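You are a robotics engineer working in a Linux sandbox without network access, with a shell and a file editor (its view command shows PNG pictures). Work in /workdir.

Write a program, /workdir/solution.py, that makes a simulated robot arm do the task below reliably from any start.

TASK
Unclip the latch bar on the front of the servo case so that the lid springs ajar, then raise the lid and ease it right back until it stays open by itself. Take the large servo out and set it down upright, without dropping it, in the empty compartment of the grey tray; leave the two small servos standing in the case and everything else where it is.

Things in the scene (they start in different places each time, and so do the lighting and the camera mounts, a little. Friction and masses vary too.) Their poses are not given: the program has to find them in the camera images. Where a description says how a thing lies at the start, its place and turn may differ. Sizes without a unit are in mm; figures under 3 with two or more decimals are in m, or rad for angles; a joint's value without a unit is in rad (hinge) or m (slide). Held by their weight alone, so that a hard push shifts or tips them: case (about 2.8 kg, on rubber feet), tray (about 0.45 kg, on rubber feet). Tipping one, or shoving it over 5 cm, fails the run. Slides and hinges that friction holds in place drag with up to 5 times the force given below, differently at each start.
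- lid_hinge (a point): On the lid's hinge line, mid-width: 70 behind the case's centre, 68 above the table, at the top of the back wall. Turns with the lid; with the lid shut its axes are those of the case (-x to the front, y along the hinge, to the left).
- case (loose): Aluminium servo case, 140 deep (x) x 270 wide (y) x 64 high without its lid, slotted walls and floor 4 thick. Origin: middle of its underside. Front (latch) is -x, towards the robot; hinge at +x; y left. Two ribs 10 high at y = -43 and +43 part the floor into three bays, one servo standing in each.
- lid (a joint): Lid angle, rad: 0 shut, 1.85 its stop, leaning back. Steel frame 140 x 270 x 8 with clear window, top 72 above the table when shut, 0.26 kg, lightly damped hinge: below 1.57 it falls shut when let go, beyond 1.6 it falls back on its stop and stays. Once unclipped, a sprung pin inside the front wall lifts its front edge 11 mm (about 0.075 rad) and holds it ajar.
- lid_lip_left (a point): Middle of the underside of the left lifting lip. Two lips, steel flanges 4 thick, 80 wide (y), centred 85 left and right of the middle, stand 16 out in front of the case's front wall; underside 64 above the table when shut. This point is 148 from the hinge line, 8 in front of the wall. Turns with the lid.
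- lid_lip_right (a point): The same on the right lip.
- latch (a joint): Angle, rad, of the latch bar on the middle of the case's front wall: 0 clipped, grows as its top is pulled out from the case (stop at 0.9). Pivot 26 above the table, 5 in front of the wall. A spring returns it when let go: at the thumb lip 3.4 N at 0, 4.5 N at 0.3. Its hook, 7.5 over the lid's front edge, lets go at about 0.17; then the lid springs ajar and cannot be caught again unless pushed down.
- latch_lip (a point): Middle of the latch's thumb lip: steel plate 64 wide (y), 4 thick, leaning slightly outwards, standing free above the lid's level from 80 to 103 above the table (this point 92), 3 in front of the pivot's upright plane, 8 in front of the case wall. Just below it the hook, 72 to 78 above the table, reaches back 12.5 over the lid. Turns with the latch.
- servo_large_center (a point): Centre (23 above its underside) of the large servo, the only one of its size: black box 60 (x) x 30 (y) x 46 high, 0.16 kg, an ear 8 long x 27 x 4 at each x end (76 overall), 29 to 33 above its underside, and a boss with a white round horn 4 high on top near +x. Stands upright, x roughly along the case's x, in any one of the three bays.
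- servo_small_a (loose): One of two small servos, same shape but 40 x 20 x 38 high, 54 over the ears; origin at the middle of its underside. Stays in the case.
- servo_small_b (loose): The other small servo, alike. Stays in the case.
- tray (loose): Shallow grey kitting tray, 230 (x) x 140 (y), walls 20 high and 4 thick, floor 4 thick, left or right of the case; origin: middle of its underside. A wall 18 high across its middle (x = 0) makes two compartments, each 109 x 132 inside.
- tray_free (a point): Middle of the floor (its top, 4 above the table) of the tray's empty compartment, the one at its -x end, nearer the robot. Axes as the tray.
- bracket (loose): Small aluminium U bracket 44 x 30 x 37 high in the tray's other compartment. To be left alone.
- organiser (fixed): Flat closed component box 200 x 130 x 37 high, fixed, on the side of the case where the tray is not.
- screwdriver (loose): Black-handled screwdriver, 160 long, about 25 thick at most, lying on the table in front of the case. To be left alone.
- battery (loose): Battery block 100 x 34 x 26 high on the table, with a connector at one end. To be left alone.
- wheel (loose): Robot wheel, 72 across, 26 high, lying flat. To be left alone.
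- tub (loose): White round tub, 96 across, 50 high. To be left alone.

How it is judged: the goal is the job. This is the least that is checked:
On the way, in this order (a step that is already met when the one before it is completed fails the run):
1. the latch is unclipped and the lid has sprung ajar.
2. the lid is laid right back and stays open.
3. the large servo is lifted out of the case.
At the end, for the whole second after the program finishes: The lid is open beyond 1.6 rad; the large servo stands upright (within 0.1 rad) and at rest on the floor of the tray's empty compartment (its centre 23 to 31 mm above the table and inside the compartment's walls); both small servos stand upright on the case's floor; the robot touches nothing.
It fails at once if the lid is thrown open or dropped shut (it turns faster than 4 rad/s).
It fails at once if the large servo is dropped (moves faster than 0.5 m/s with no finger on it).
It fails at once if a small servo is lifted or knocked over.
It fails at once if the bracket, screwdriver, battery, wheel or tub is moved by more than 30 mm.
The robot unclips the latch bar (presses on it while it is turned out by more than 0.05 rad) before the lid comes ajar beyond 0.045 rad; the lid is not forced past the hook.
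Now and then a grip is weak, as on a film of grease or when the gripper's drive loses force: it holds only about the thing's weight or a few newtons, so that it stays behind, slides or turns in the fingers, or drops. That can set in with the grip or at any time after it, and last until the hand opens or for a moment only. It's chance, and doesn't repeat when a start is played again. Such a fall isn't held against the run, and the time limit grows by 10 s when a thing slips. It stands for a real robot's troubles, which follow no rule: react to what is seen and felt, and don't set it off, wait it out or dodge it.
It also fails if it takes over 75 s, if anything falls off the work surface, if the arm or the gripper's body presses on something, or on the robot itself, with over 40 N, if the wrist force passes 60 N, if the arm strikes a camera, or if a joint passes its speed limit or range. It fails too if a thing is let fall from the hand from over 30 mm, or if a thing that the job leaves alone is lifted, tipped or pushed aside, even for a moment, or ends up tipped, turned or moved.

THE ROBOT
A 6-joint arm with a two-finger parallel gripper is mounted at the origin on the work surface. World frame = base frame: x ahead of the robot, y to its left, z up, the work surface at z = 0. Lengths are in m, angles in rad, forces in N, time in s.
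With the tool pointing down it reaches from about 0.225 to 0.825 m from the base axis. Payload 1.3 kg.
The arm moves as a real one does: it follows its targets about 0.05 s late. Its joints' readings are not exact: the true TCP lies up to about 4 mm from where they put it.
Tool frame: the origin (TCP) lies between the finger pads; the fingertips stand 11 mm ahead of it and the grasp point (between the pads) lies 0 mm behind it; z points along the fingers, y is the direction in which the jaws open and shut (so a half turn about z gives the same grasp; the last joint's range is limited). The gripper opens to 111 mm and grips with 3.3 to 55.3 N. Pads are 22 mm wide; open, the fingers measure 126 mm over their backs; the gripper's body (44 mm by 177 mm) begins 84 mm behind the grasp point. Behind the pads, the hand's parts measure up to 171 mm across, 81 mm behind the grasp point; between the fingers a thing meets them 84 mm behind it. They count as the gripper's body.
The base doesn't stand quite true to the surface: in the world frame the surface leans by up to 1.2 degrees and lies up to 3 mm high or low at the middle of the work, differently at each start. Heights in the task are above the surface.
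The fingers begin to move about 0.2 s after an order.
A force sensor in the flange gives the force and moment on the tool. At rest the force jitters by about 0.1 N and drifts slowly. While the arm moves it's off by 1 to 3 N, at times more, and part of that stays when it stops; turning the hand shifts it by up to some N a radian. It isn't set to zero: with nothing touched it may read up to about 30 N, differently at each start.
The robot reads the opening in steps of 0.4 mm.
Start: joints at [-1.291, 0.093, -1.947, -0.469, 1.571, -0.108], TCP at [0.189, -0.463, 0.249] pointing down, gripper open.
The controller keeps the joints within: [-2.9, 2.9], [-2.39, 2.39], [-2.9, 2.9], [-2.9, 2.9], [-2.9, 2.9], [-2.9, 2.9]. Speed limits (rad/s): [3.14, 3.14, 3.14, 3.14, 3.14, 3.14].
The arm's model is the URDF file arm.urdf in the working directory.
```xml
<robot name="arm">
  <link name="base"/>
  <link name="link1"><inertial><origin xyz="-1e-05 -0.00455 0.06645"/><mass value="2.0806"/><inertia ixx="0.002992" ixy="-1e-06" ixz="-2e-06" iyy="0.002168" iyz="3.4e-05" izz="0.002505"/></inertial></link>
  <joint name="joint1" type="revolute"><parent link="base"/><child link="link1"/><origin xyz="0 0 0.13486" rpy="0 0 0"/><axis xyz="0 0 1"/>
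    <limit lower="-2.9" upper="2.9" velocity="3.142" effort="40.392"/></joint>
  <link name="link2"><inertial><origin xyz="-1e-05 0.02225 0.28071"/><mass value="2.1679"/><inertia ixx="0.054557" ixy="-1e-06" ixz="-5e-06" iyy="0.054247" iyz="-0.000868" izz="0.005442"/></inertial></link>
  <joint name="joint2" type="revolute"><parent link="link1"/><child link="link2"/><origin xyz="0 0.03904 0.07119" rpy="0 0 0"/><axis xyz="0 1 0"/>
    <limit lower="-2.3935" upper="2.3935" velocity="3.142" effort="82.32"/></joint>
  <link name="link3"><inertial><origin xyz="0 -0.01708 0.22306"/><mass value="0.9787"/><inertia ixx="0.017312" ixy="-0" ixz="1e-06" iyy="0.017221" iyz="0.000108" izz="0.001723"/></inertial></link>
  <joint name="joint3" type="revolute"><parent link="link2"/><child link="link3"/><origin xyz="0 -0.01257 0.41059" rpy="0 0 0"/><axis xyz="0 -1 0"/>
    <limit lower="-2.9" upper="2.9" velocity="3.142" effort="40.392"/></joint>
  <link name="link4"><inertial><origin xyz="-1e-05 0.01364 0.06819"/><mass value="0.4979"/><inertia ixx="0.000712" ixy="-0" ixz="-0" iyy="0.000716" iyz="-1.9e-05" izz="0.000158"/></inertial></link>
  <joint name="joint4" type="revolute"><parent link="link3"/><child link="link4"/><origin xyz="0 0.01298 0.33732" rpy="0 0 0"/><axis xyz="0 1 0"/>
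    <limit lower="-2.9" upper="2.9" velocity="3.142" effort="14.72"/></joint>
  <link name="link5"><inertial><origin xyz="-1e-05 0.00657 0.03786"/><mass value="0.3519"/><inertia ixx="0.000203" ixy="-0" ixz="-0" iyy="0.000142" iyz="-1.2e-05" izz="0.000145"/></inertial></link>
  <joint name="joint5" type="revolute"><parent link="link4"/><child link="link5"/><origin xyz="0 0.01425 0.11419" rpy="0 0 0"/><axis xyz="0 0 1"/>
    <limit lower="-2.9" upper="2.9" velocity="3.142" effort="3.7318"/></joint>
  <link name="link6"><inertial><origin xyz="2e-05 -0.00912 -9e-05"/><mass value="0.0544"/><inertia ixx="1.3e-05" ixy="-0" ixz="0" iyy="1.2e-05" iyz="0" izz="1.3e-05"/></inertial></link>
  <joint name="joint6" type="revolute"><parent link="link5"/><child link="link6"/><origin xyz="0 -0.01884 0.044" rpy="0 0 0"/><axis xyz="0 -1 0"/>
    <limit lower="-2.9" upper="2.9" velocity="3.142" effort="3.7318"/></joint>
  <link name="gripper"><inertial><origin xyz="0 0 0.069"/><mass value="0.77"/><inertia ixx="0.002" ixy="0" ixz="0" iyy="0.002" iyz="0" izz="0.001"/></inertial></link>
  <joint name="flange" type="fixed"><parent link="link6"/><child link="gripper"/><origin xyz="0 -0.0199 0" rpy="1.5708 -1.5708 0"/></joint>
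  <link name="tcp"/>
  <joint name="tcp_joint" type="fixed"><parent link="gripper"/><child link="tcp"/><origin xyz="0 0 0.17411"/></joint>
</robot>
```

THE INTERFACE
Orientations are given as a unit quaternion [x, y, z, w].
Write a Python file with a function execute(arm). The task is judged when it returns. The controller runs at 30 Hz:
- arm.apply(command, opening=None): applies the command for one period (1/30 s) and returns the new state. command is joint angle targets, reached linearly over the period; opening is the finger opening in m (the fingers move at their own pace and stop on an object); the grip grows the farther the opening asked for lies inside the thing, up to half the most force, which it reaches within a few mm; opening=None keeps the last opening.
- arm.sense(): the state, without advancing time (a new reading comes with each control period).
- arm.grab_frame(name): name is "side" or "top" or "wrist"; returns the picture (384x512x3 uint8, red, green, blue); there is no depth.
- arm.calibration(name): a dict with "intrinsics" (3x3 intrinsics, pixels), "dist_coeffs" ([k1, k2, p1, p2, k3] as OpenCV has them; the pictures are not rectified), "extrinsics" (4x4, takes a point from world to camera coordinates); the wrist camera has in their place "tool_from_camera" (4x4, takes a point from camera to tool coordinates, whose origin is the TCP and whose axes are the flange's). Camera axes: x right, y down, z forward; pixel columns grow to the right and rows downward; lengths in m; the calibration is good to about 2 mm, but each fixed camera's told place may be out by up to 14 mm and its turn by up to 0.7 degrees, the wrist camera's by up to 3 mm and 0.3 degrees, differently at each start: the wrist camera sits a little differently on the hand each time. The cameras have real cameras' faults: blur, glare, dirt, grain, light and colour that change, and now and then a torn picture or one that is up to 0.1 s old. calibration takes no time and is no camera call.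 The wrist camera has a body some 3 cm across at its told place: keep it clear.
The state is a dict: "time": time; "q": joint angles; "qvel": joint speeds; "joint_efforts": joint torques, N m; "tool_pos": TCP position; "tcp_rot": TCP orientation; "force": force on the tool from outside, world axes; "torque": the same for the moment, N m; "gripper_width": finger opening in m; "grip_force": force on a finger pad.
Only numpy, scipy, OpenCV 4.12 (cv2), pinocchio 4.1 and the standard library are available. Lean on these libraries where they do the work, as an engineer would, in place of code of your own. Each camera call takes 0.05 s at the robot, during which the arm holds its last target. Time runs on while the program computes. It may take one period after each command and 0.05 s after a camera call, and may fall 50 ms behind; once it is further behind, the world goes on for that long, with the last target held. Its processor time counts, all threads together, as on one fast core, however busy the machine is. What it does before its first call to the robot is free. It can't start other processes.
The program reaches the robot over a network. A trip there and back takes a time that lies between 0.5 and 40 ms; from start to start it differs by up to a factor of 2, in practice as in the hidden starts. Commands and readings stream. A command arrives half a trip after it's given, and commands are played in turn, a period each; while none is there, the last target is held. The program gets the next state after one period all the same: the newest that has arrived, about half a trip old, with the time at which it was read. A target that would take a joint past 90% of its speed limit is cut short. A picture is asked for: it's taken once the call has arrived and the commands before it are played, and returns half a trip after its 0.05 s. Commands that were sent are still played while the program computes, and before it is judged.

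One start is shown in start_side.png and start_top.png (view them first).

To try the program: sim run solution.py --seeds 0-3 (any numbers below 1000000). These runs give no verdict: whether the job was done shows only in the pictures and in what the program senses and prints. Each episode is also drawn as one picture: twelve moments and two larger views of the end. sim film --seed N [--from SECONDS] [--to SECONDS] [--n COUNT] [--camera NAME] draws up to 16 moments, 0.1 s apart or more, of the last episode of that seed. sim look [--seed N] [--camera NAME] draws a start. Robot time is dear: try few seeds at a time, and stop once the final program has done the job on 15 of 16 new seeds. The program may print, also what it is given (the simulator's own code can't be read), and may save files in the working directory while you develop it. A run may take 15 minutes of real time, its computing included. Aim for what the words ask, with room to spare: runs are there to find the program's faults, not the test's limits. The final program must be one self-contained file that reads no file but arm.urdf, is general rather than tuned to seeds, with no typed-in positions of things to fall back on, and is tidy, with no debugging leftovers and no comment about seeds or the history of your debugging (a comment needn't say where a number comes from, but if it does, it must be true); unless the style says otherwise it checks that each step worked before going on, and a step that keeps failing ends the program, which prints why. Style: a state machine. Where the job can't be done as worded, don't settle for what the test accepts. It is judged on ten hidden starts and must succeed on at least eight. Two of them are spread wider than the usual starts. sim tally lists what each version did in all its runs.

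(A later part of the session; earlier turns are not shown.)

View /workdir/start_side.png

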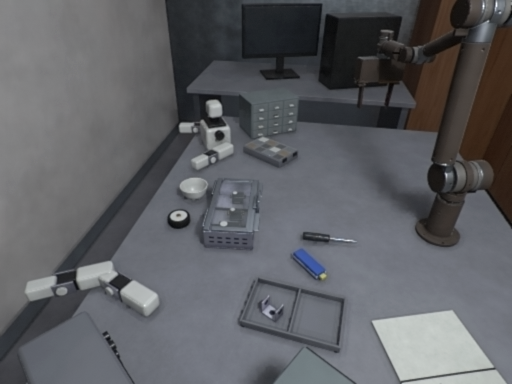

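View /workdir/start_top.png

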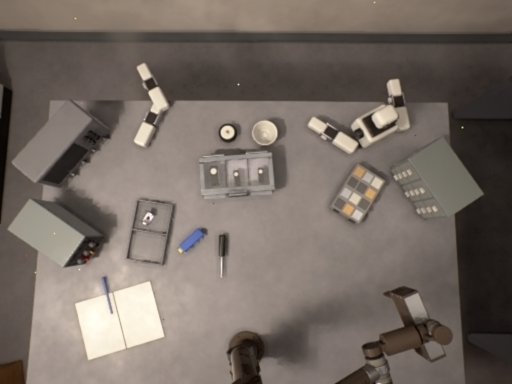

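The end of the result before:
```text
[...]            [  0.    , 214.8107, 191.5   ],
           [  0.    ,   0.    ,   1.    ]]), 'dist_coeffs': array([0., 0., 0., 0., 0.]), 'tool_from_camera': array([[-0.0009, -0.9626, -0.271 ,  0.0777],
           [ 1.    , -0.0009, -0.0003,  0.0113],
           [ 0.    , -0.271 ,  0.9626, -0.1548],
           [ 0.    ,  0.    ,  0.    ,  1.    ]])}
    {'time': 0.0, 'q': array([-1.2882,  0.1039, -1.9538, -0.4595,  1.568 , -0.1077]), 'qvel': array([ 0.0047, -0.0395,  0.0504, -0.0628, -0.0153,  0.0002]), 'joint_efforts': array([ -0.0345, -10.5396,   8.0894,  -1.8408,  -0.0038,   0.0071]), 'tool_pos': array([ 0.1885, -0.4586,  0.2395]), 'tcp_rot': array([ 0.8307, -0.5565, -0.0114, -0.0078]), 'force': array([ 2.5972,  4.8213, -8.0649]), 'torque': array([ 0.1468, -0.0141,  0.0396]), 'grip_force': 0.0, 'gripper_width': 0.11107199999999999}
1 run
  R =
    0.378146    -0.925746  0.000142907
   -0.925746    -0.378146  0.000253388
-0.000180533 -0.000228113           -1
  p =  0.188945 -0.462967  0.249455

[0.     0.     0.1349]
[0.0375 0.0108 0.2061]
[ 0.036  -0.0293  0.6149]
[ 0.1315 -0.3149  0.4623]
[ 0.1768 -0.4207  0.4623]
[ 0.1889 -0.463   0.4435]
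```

```bash
cd /workdir; python -c "
import cv2,numpy as np
I=[cv2.resize(cv2.imread(f'pics/look_{i}.png')[140:280,100:410],None,fx=2.5,fy=2.5,interpolation=cv2.INTER_CUBIC) for i in range(7,19)]
cv2.imwrite('pics/m.png',np.vstack([np.hstack(I[i:i+2]) for i in range(0,12,2)]))
"
cat > dev/base.py <<'E'
import numpy as np, cv2, pickle, pinocchio as pin
from scipy.spatial.transform import Rotation as Rot
M=pin.buildModelFromUrdf('arm.urdf');D=M.createData();F=M.getFrameId('tcp')
def fk(q):
    pin.framesForwardKinematics(M,D,q);return D.oMf[F].homogeneous.copy()
def ik(T,q):
    q=q.copy()
    for i in range(50):
        C=fk(q);e=np.r_[T[:3,3]-C[:3,3],pin.log3(T[:3,:3]@C[:3,:3].T)]
        if np.linalg.norm(e)<1e-6:break
        J=pin.computeFrameJacobian(M,D,q,F,pin.LOCAL_WORLD_ALIGNED)
        dq=J.T@np.linalg.solve(J@J.T+1e-6*np.eye(6),e);q+=dq*min(1,.3/np.abs(dq).max())
    return q
def tool(p,yaw,lean=0):
    T=np.eye(4);T[:3,3]=p;T[:3,:3]=Rot.from_euler('ZY',[yaw,-lean]).as_matrix()@np.diag([1,-1,-1]);return T
E
cat dev/base.py > dev/p1.py; cat >> dev/p1.py <<'E'
import time,os
def execute(arm):
    np.set_printoptions(precision=4,suppress=True)
    out={'cal':{n:arm.calibration(n) for n in("top","side","wrist")},'v':[]}
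    out['top']=[arm.grab_frame('top') for i in range(2)];out['side']=arm.grab_frame('side')
    q=np.array(arm.sense()['q'])
    for p,yaw,lean,op in [((.52,-.33,.2),0,.27,.111),((.52,0,.25),0,.27,.111),((.54,0,.15),0,.27,.06),((.45,0,.13),0,.7,.03),((.52,0,.15),1.57,0,0.0),((.52,.33,.2),0,.27,.111)]:
        T=tool(p,yaw,lean);g=ik(T,q);n=int(30*max(1,np.abs(g-q).max()/.9))
        for i in range(n):
            s=(i+1)/n;s=s*s*(3-2*s);arm.apply(q+(g-q)*s,op)
        q=g
        for i in range(12):st=arm.apply(q)
        print(st['time'],q,st['q']-q,st['tool_pos']-p,fk(st['q'])[:3,3]-st['tool_pos'],st['force'])
        out['v'].append((st,[arm.grab_frame('wrist') for i in range(2)]))
    pickle.dump(out,open('data/a%d.pkl'%len(os.listdir('data')),'wb'))
E
sim run dev/p1.py --seeds 0-1; ls data
```

View /workdir/pics/m.png

```text
seed 0: ran (13.74 s)
  peaks (forces smoothed over 0.04 s; joint_speed as a share of its limit): {'wrist_N': 28.72, 'joint_speed': 0.75}
  printed:
    1.65 [-0.7136  0.3777 -1.884  -0.8972  1.7463 -0.6953] [-0.0043  0.0032 -0.0017  0.0017 -0.0022 -0.0021] [-0.0024 -0.0019 -0.0031] [0. 0. 0.] [ -3.3638   3.0423 -10.1418]
    3.2333 [-0.1162  0.0908 -2.1211 -0.9094  1.6017 -0.112 ] [ 0.0015  0.0004  0.0015  0.     -0.0031  0.0018] [0.0005 0.     0.0005] [ 0.  0. -0.] [ -3.5395   1.858  -10.7967]
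    4.825 [-0.1114  0.3444 -2.2022 -1.2442  1.6004 -0.1074] [-0.0008 -0.0007 -0.     -0.0004  0.0003 -0.0002] [ 0.0001 -0.0004  0.0005] [0. 0. 0.] [ -4.0191   2.1212 -10.5164]
    6.775 [-0.1725  0.7007 -2.6749 -2.4975  1.6816 -0.1325] [ 0.0011  0.0001  0.0005 -0.     -0.0004  0.0018] [0.0002 0.0004 0.0001] [0. 0. 0.] [ -2.3276   2.1392 -12.349 ]
    9.2583 [-0.1035  0.2924 -2.0547 -0.7764  1.5708 -1.6735] [-0.0008  0.0015 -0.0017 -0.0005  0.0008 -0.0028] [-0.0007 -0.0002 -0.0014] [-0. -0.  0.] [-2.4736 -7.0781 -8.8772]
    12.2417 [ 0.5244  0.387  -1.8865 -0.9378  1.4368  0.5086] [ 0.0007 -0.0011 -0.0002  0.0008  0.0018  0.0029] [-0.0006  0.0006  0.0004] [0. 0. 0.] [ -3.7686   2.4506 -10.4635]
seed 1: ran (13.5 s)
  peaks (forces smoothed over 0.04 s; joint_speed as a share of its limit): {'wrist_N': 19.61, 'joint_speed': 0.48}
  printed:
    1.6167 [-0.7136  0.3777 -1.884  -0.8972  1.7463 -0.6953] [-0.0019 -0.0014  0.0005  0.0016 -0.0011 -0.002 ] [-0.0008 -0.0011  0.0007] [ 0.  0. -0.] [ 1.34    0.7882 -0.9724]
    3.1667 [-0.1162  0.0908 -2.1211 -0.9094  1.6017 -0.112 ] [ 0.0004  0.0014  0.0013  0.0003 -0.005   0.0014] [ 0.0004 -0.0009 -0.0002] [ 0.  0. -0.] [ 1.1611  0.2497 -0.9853]
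    4.7167 [-0.1114  0.3444 -2.2022 -1.2442  1.6004 -0.1074] [-0.0004 -0.0007 -0.     -0.0004 -0.0004 -0.0002] [ 0.0001 -0.0003  0.0004] [ 0.  0. -0.] [ 1.1346  0.0937 -1.013 ]
    6.6417 [-0.1725  0.7007 -2.6749 -2.4975  1.6816 -0.1325] [ 0.0001  0.      0.0004  0.     -0.0001  0.002 ] [ 0.0002 -0.      0.0001] [0. 0. 0.] [-0.7865  0.0808 -0.1718]
    9.0917 [-0.1035  0.2924 -2.0547 -0.7764  1.5708 -1.6735] [-0.0005  0.0013 -0.0016 -0.0004  0.0002 -0.0025] [-0.0007 -0.0001 -0.0012] [-0. -0.  0.] [-3.1428  2.9732 -2.3792]
    12.0417 [ 0.5244  0.387  -1.8865 -0.9378  1.4368  0.5086] [ 0.0034 -0.0009 -0.0002  0.0007  0.0018  0.0027] [-0.0015  0.002   0.0003] [-0.  0.  0.] [ 1.8392 -0.2305 -0.8238]
seed 0 drawn, picture: /workdir/pics/film_3_0.png
seed 1 drawn, picture: /workdir/pics/film_3_1.png
2 run
a0.pkl
a1.pkl
```

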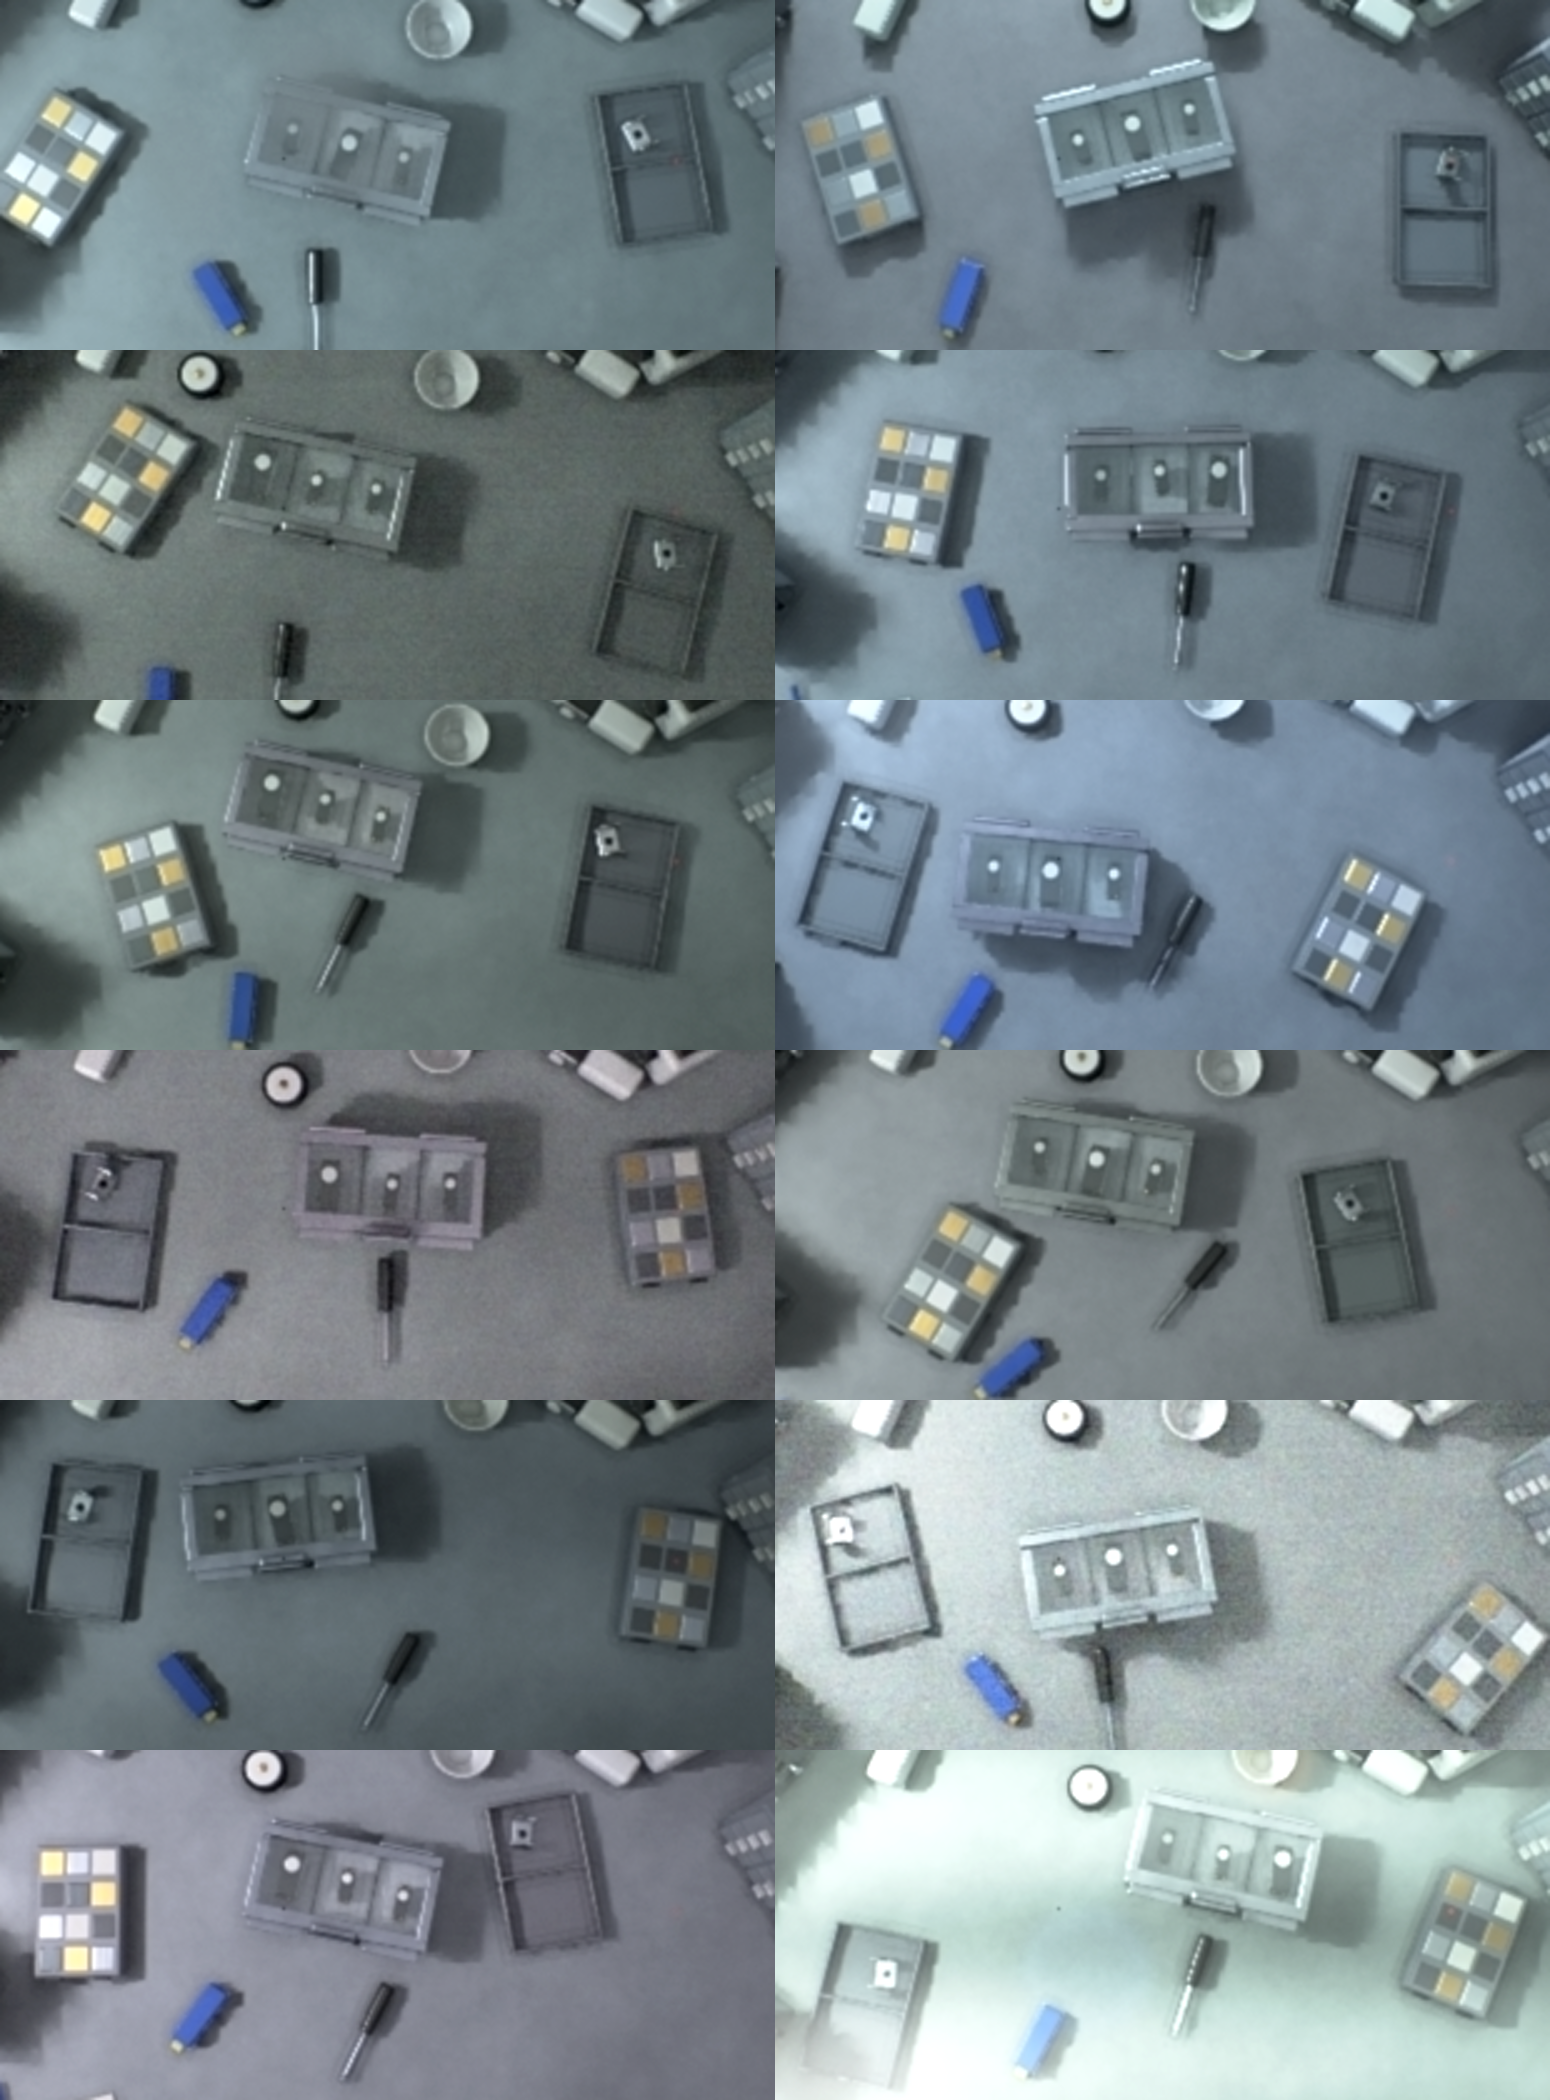

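```bash
cd /workdir; python -c "
import cv2,numpy as np,pickle
R=[]
for k in (0,1):
  d=pickle.load(open(f'data/a{k}.pkl','rb'));I=[v[1][0][...,::-1] for v in d['v']]
  R+=[np.hstack(I[:3]),np.hstack(I[3:])]
cv2.imwrite('pics/m.png',np.vstack(R))
"
```

View /workdir/pics/m.png

View /workdir/pics/film_3_0.png

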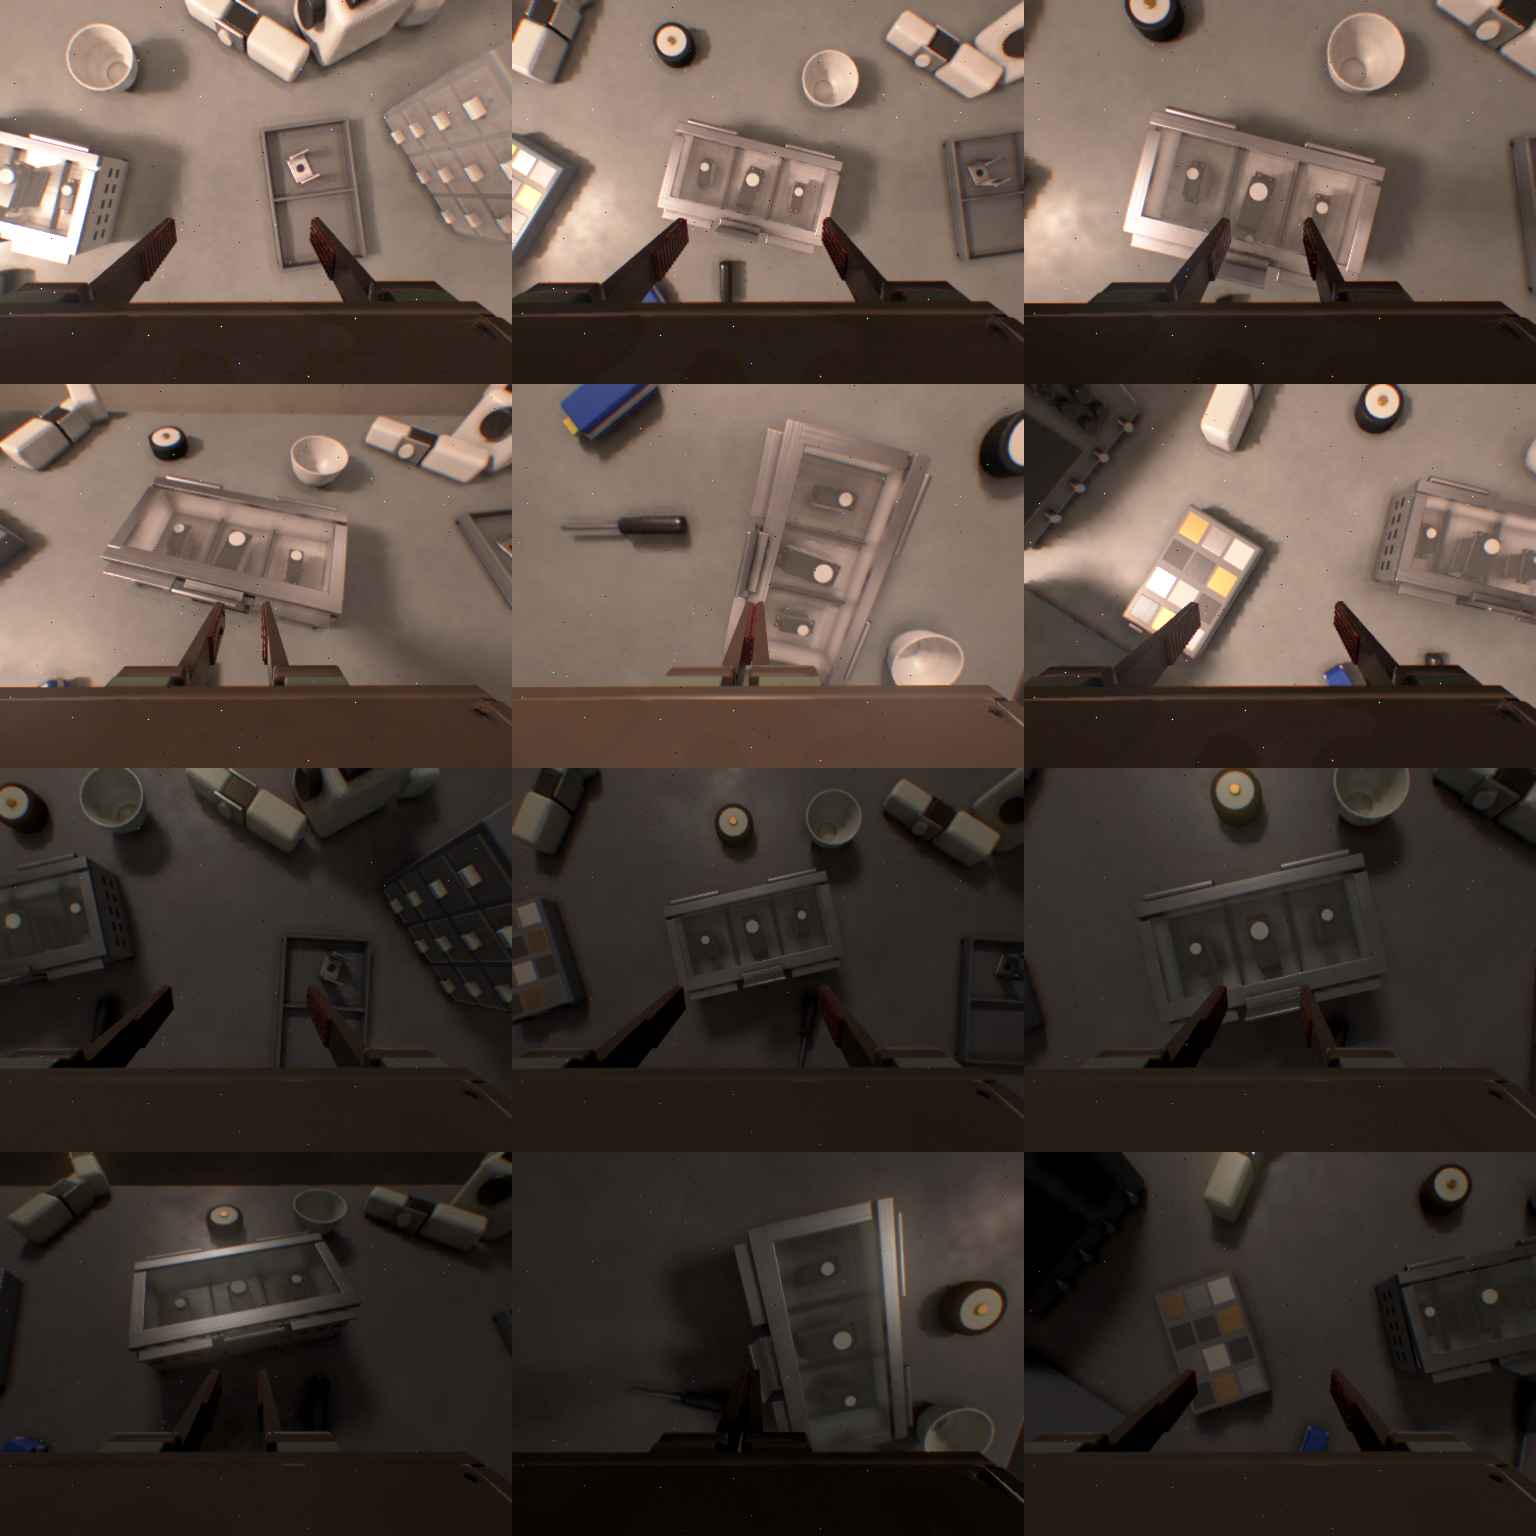

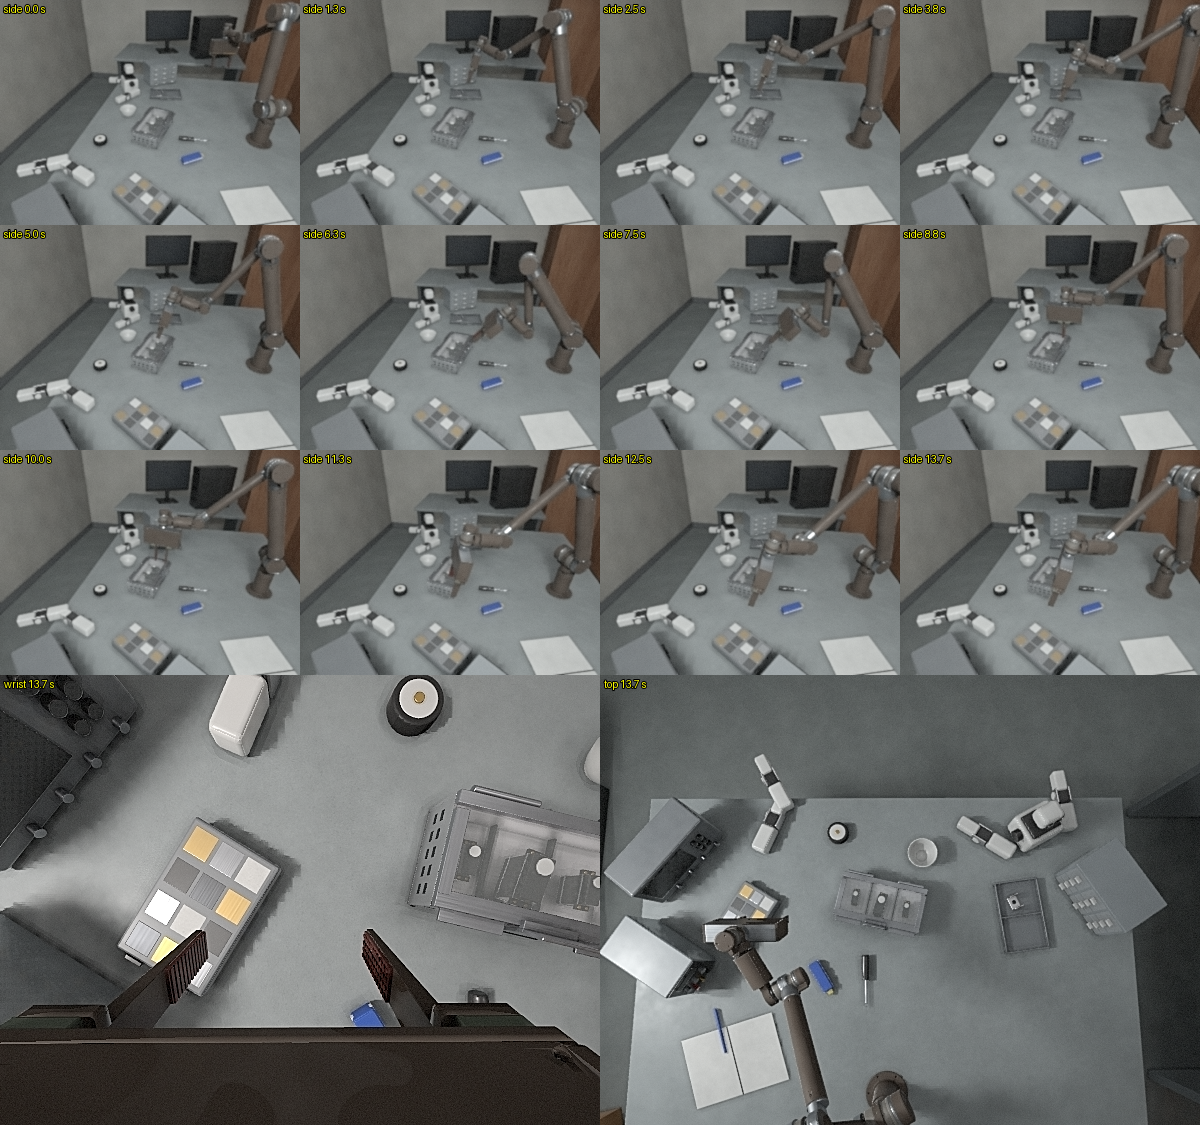

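```bash
cd /workdir; python -c "
import cv2,numpy as np,pickle
R=[]
for k in (0,1):
  d=pickle.load(open(f'data/a{k}.pkl','rb'));r=[]
  for j,(y,x) in ((2,(60,90)),(3,(60,90)),(4,(10,130))):
    g=cv2.cvtColor(d['v'][j][1][0],cv2.COLOR_RGB2GRAY)[y:y+250,x:x+300].astype(np.float32)
    lo,hi=np.percentile(g,[8,99]);r.append(cv2.resize(np.clip((g-lo)/(hi-lo)*255,0,255),None,fx=3,fy=3,interpolation=cv2.INTER_CUBIC))
  R.append(np.vstack(r))
cv2.imwrite('pics/m.png',np.hstack(R))
"
```

View /workdir/pics/m.png

```text
[ WARN:0@7.587] global loadsave.cpp:1063 imwrite_ Unsupported depth image for selected encoder is fallbacked to CV_8U.
```

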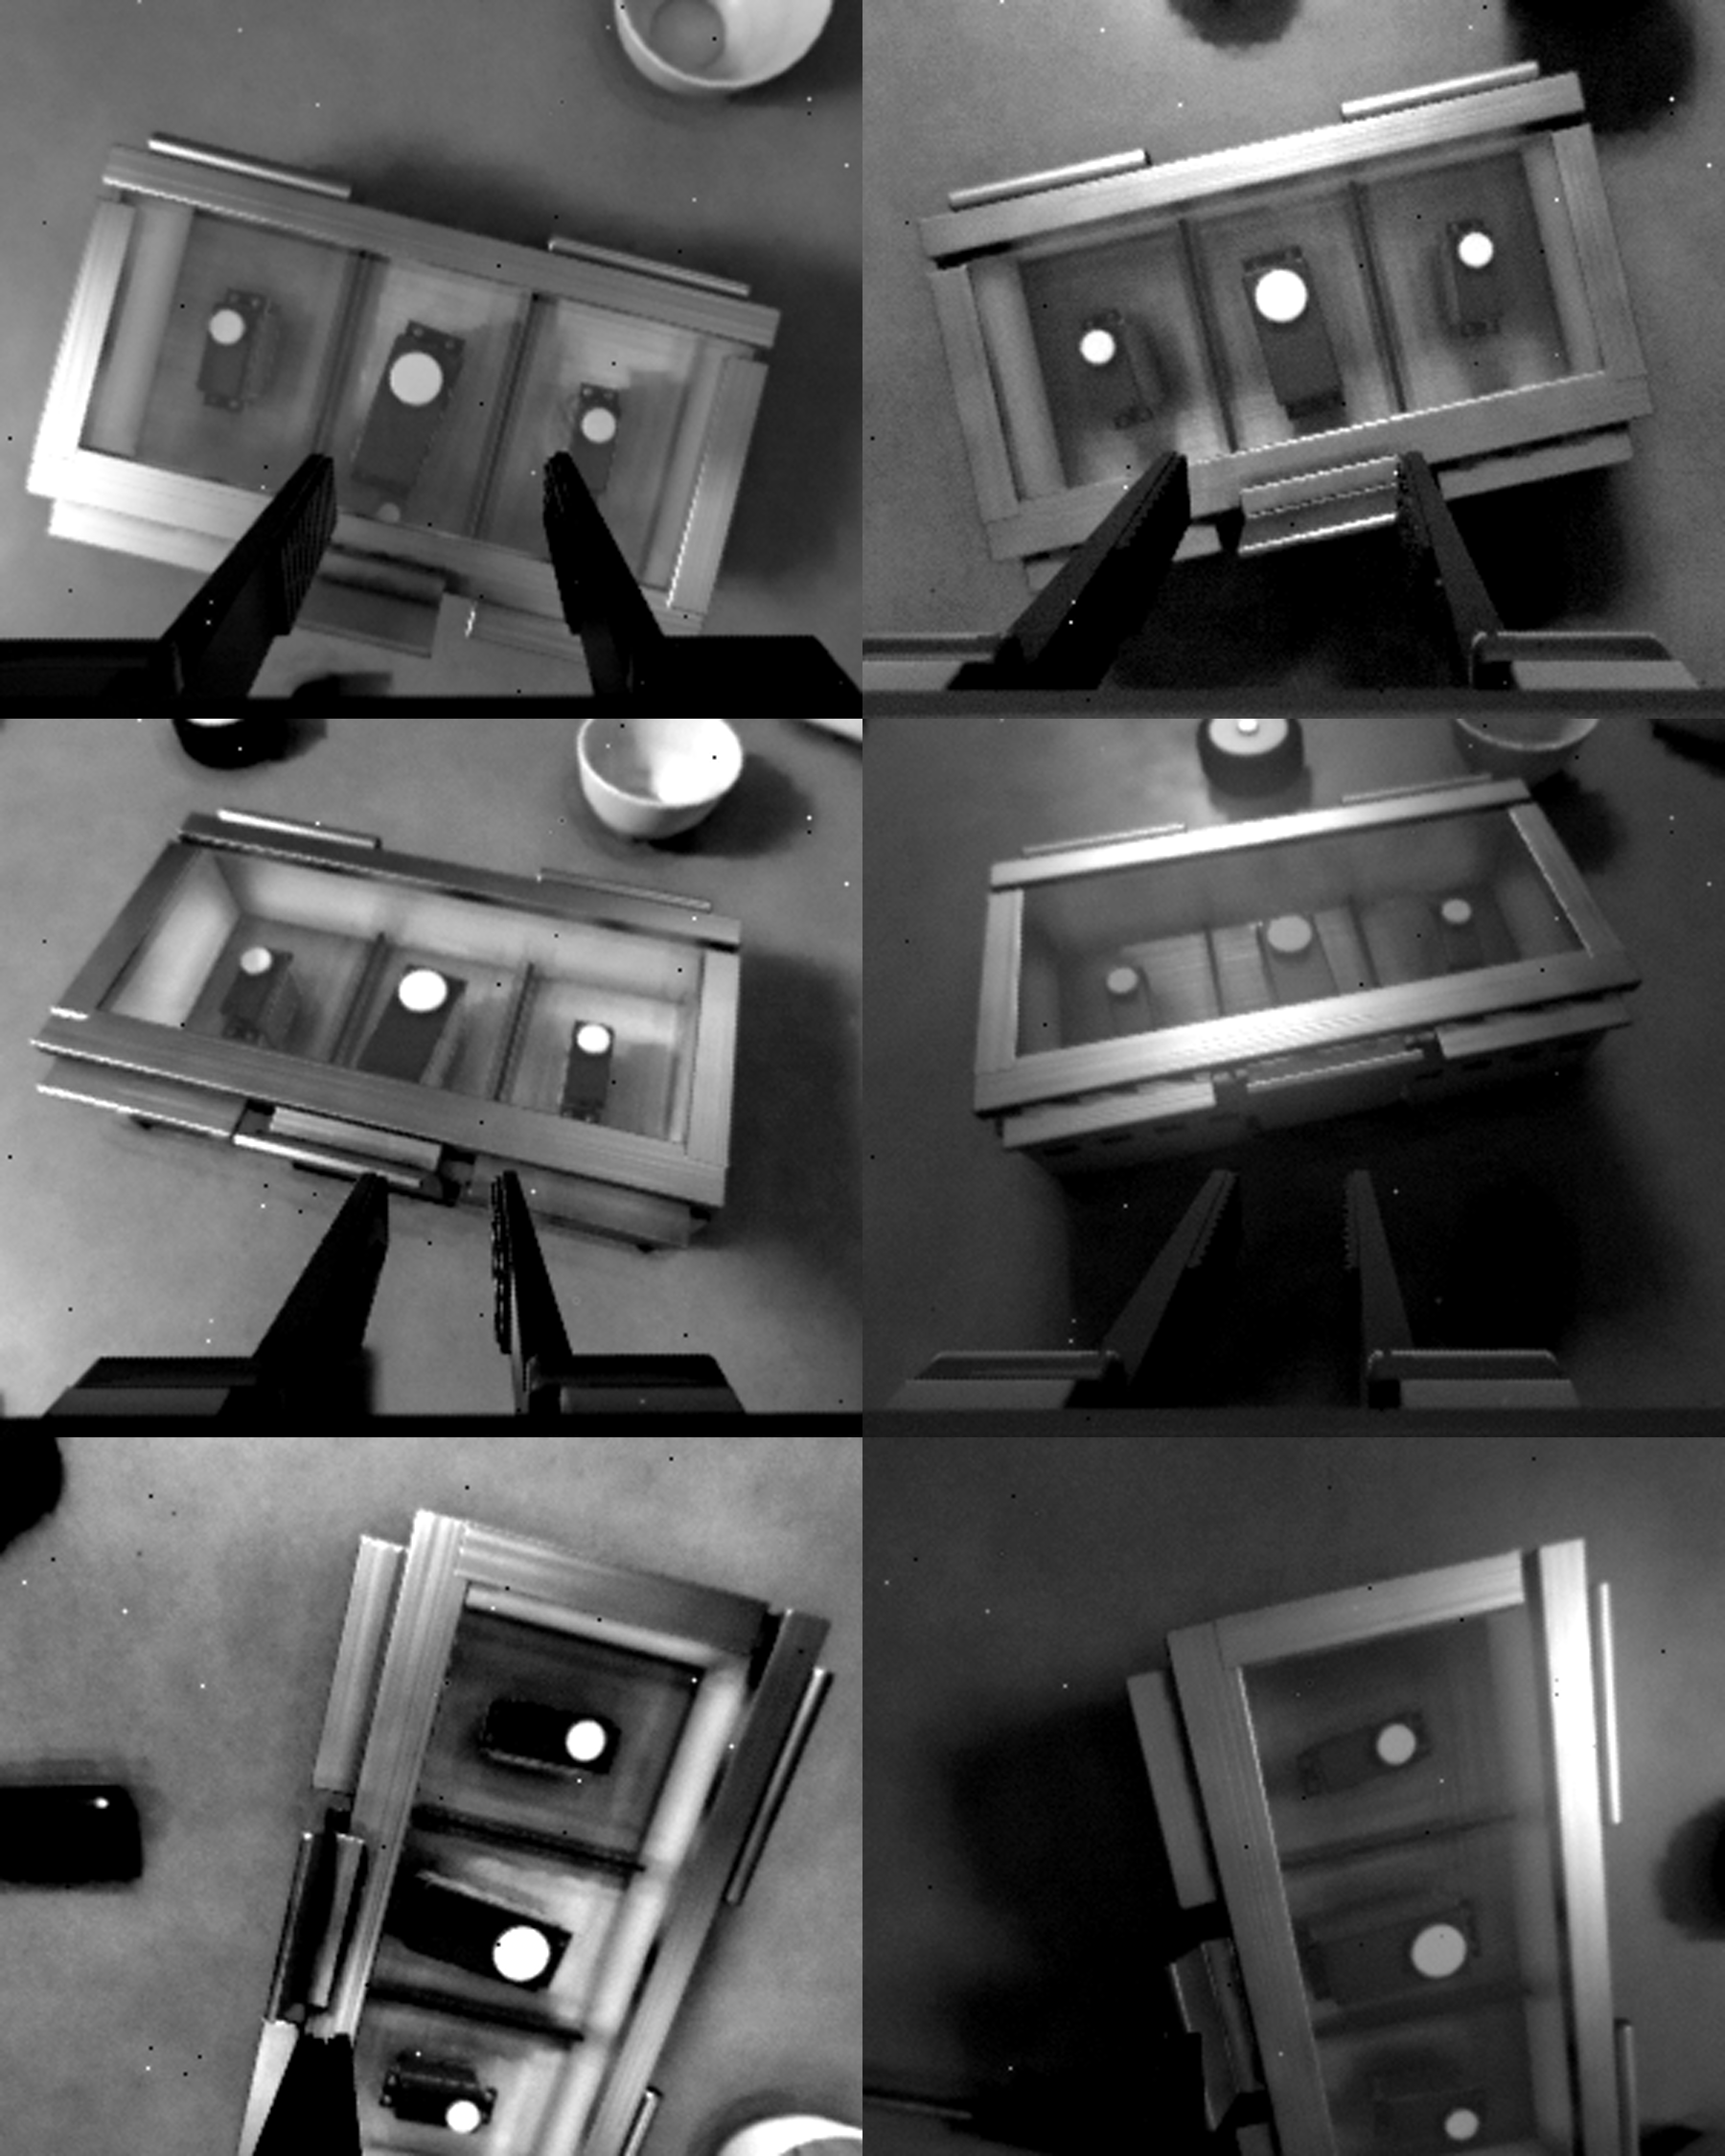

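```bash
cd /workdir; cat > dev/vis.py <<'E'
import numpy as np, cv2
from scipy.spatial.transform import Rotation
from scipy.optimize import least_squares
from scipy.ndimage import map_coordinates
MM=1e-3
def frame(pos=(0,0,0), rotvec=(0,0,0)):
    T=np.eye(4);T[:3,:3]=Rotation.from_rotvec(rotvec).as_matrix();T[:3,3]=pos;return T
def moved(T,p): return np.asarray(p)@T[:3,:3].T+T[:3,3]
class View:
    def __init__(s,frames,cal,tool=None,width=None):
        img=np.median(np.array(frames,np.float32),axis=0).mean(axis=2)
        med=cv2.medianBlur(img,3)
        lo=cv2.erode(img,RING);hi=cv2.dilate(img,RING)
        img=np.clip(img,lo,hi)
        s.K=np.array(cal['intrinsics'])
        img=cv2.undistort(img,s.K,np.array(cal['dist_coeffs']))
        s.grey=img
        s.log=np.log(img+.15*np.median(img[:290])+2)
        s.valid=np.zeros(img.shape,np.uint8);s.valid[4:-4,4:-4]=1
        if tool is None: s.E=np.array(cal['extrinsics'])
        else:
            s.E=np.linalg.inv(tool@cal['tool_from_camera'])
            C=np.linalg.inv(cal['tool_from_camera'])
            for lo,hi in HAND(width):
                c=np.array(np.meshgrid(*zip(lo,hi))).reshape(3,-1).T*MM
                u=moved(C,c)@s.K.T
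                cv2.fillConvexPoly(s.valid,cv2.convexHull(np.int32(u[:,:2]/u[:,2:])),0)
            s.valid=cv2.erode(s.valid,np.ones((9,9),np.uint8))
        s.eye=np.linalg.inv(s.E)[:3,3]
    def project(s,p):
        u=moved(s.E,p)@s.K.T
        return u[...,:2]/u[...,2:]
    def plan(s,T,half,res,img=None):
        n=[int(round(h/res)) for h in half]
        H=s.K@(s.E@T)[:3][:,[0,1,3]]@np.array([[0,res,-n[0]*res],[res,0,-n[1]*res],[0,0,1]])
        size=(2*n[1]+1,2*n[0]+1)
        f=cv2.WARP_INVERSE_MAP
        return cv2.warpPerspective(s.log if img is None else img,H,size,flags=f|cv2.INTER_LINEAR,borderMode=cv2.BORDER_REPLICATE),cv2.warpPerspective(s.valid,H,size,flags=f)
RING=np.ones((3,3),np.uint8);RING[1,1]=0
def HAND(w):
    h=w/MM/2
    return [((-11,h,-84),(11,h+12,11)),((-11,-h-12,-84),(11,-h,11)),((-22,-h-42,-100),(20,h+42,-79)),((-60,-160,-125),(24,160,-84))]
def rect(x0,x1,y0,y1,z):
    return [((x0,y0,z),(x0,y1,z)),((x1,y0,z),(x1,y1,z)),((x0,y0,z),(x1,y0,z)),((x0,y1,z),(x1,y1,z))]
def pieces(edges,length):
    out=[]
    for a,b in np.array(edges,float)*MM:
        n=max(1,round(np.linalg.norm(b-a)/length));p=np.linspace(a,b,n+1)
        out+=list(zip(p[:-1],p[1:]))
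    return np.array(out)
def search(view,edges,centre,reach,yaws,res,ridge=False,keep=1):
    P=pieces(edges,.04);mid=P.mean(1);alongx=np.abs(P[:,1,0]-P[:,0,0])>1e-6
    z=np.median(mid[:,2]);off=np.round(mid[:,:2]/res).astype(int);m=np.abs(off).max(0)
    L=int(.036/res)|1;found=[]
    for yaw in yaws:
        T=frame(centre,(0,0,yaw));c,s=abs(np.cos(yaw)),abs(np.sin(yaw))
        n=np.int32(np.array([c*reach[0]+s*reach[1],s*reach[0]+c*reach[1]])/res)
        img,ok=view.plan(T@frame((0,0,z)),(n+m)*res,res)
        img=cv2.GaussianBlur(img,(0,0),.7)
        g=[cv2.Sobel(img,-1,0,1,scale=1/8)*ok,cv2.Sobel(img,-1,1,0,scale=1/8)*ok]
        ev=[]
        for k,size in enumerate([(L,1),(1,L)]):
            a=np.abs(cv2.blur(g[k],size));b=cv2.blur(np.abs(g[1-k]),size)
            ev.append(cv2.dilate(a/(a+2*b+.008),np.ones((3,1) if k==0 and ridge else (1,3) if ridge else (1,1))))
        score=sum(ev[int(ax)][m[0]+i:m[0]+i+2*n[0]+1,m[1]+j:m[1]+j+2*n[1]+1] for (i,j),ax in zip(off,alongx))/len(off)
        for _ in range(keep):
            _,best,_,(j,i)=cv2.minMaxLoc(score)
            found.append((best,T@frame(((i-n[0])*res,(j-n[1])*res,0))))
            cv2.circle(score,(j,i),int(.08/res),0,-1)
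    found.sort(key=lambda f:-f[0]);out=[]
    for f in found:
        if all(np.linalg.norm(f[1][:3,3]-o[1][:3,3])>.08 for o in out):out.append(f)
    return out[:keep]
E
cat > dev/t1.py <<'E'
import sys;sys.path.insert(0,'dev')
from vis import *
from base import fk
import pickle
CASE=rect(-70,70,-135,135,72)+rect(-50,54,-119,119,72)+[((-86,45,68),(-86,125,68)),((-86,-45,68),(-86,-125,68))]
R=[]
for k in (0,1):
    d=pickle.load(open(f'data/a{k}.pkl','rb'));r=[]
    top=View(d['top'],d['cal']['top'])
    c=search(top,CASE,(.55,0,0),(.2,.3),np.arange(-.6,.61,.04),.0025,keep=3);print([(round(s,2),T[:2,3].round(3)) for s,T in c])
    for j in (2,4):
        st,fr=d['v'][j];v=View(fr,d['cal']['wrist'],fk(st['q']),st['gripper_width'])
        T=c[0][1];y=np.arctan2(T[1,0],T[0,0])
        s,T=search(v,CASE,T[:3,3],(.03,.03),y+np.arange(-.06,.061,.005),.001)[0];print(s,T[:3,3],np.arctan2(T[1,0],T[0,0]))
        im,ok=v.plan(T@frame((0,0,.072)),(.11,.15),.00033333)
        lo,hi=np.percentile(im[ok>0],[1,99]);im=cv2.cvtColor(np.uint8(np.clip((im-lo)/(hi-lo),0,1)*255),8);im[ok==0,0]=120
        for x in range(0,661,30):im[x,::6]=(0,0,255) if (x-330)%150==0 else (0,160,0)
        for x in range(0,901,30):im[::6,x]=(0,0,255) if x%150==0 else (0,160,0)
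        r.append(im[::-1,::-1])
    R.append(np.hstack(r))
cv2.imwrite('pics/m.png',np.vstack(R))
E
python dev/t1.py
```

View /workdir/pics/m.png

```text
[(0.54, array([0.574, 0.022])), (0.44, array([ 0.554, -0.068])), (0.32, array([0.593, 0.1  ]))]
0.5293131470680237 [0.5652019  0.02183553 0.        ] -0.2449999999999997
0.4605901539325714 [0.59037836 0.03339428 0.        ] -0.2199999999999997
[(0.66, array([0.589, 0.03 ])), (0.44, array([ 0.608, -0.057])), (0.43, array([ 0.472, -0.003]))]
0.6251950860023499 [0.5976608  0.00952655 0.        ] 0.22000000000000072
0.6290543675422668 [0.60773472 0.0108266  0.        ] 0.2250000000000007
```

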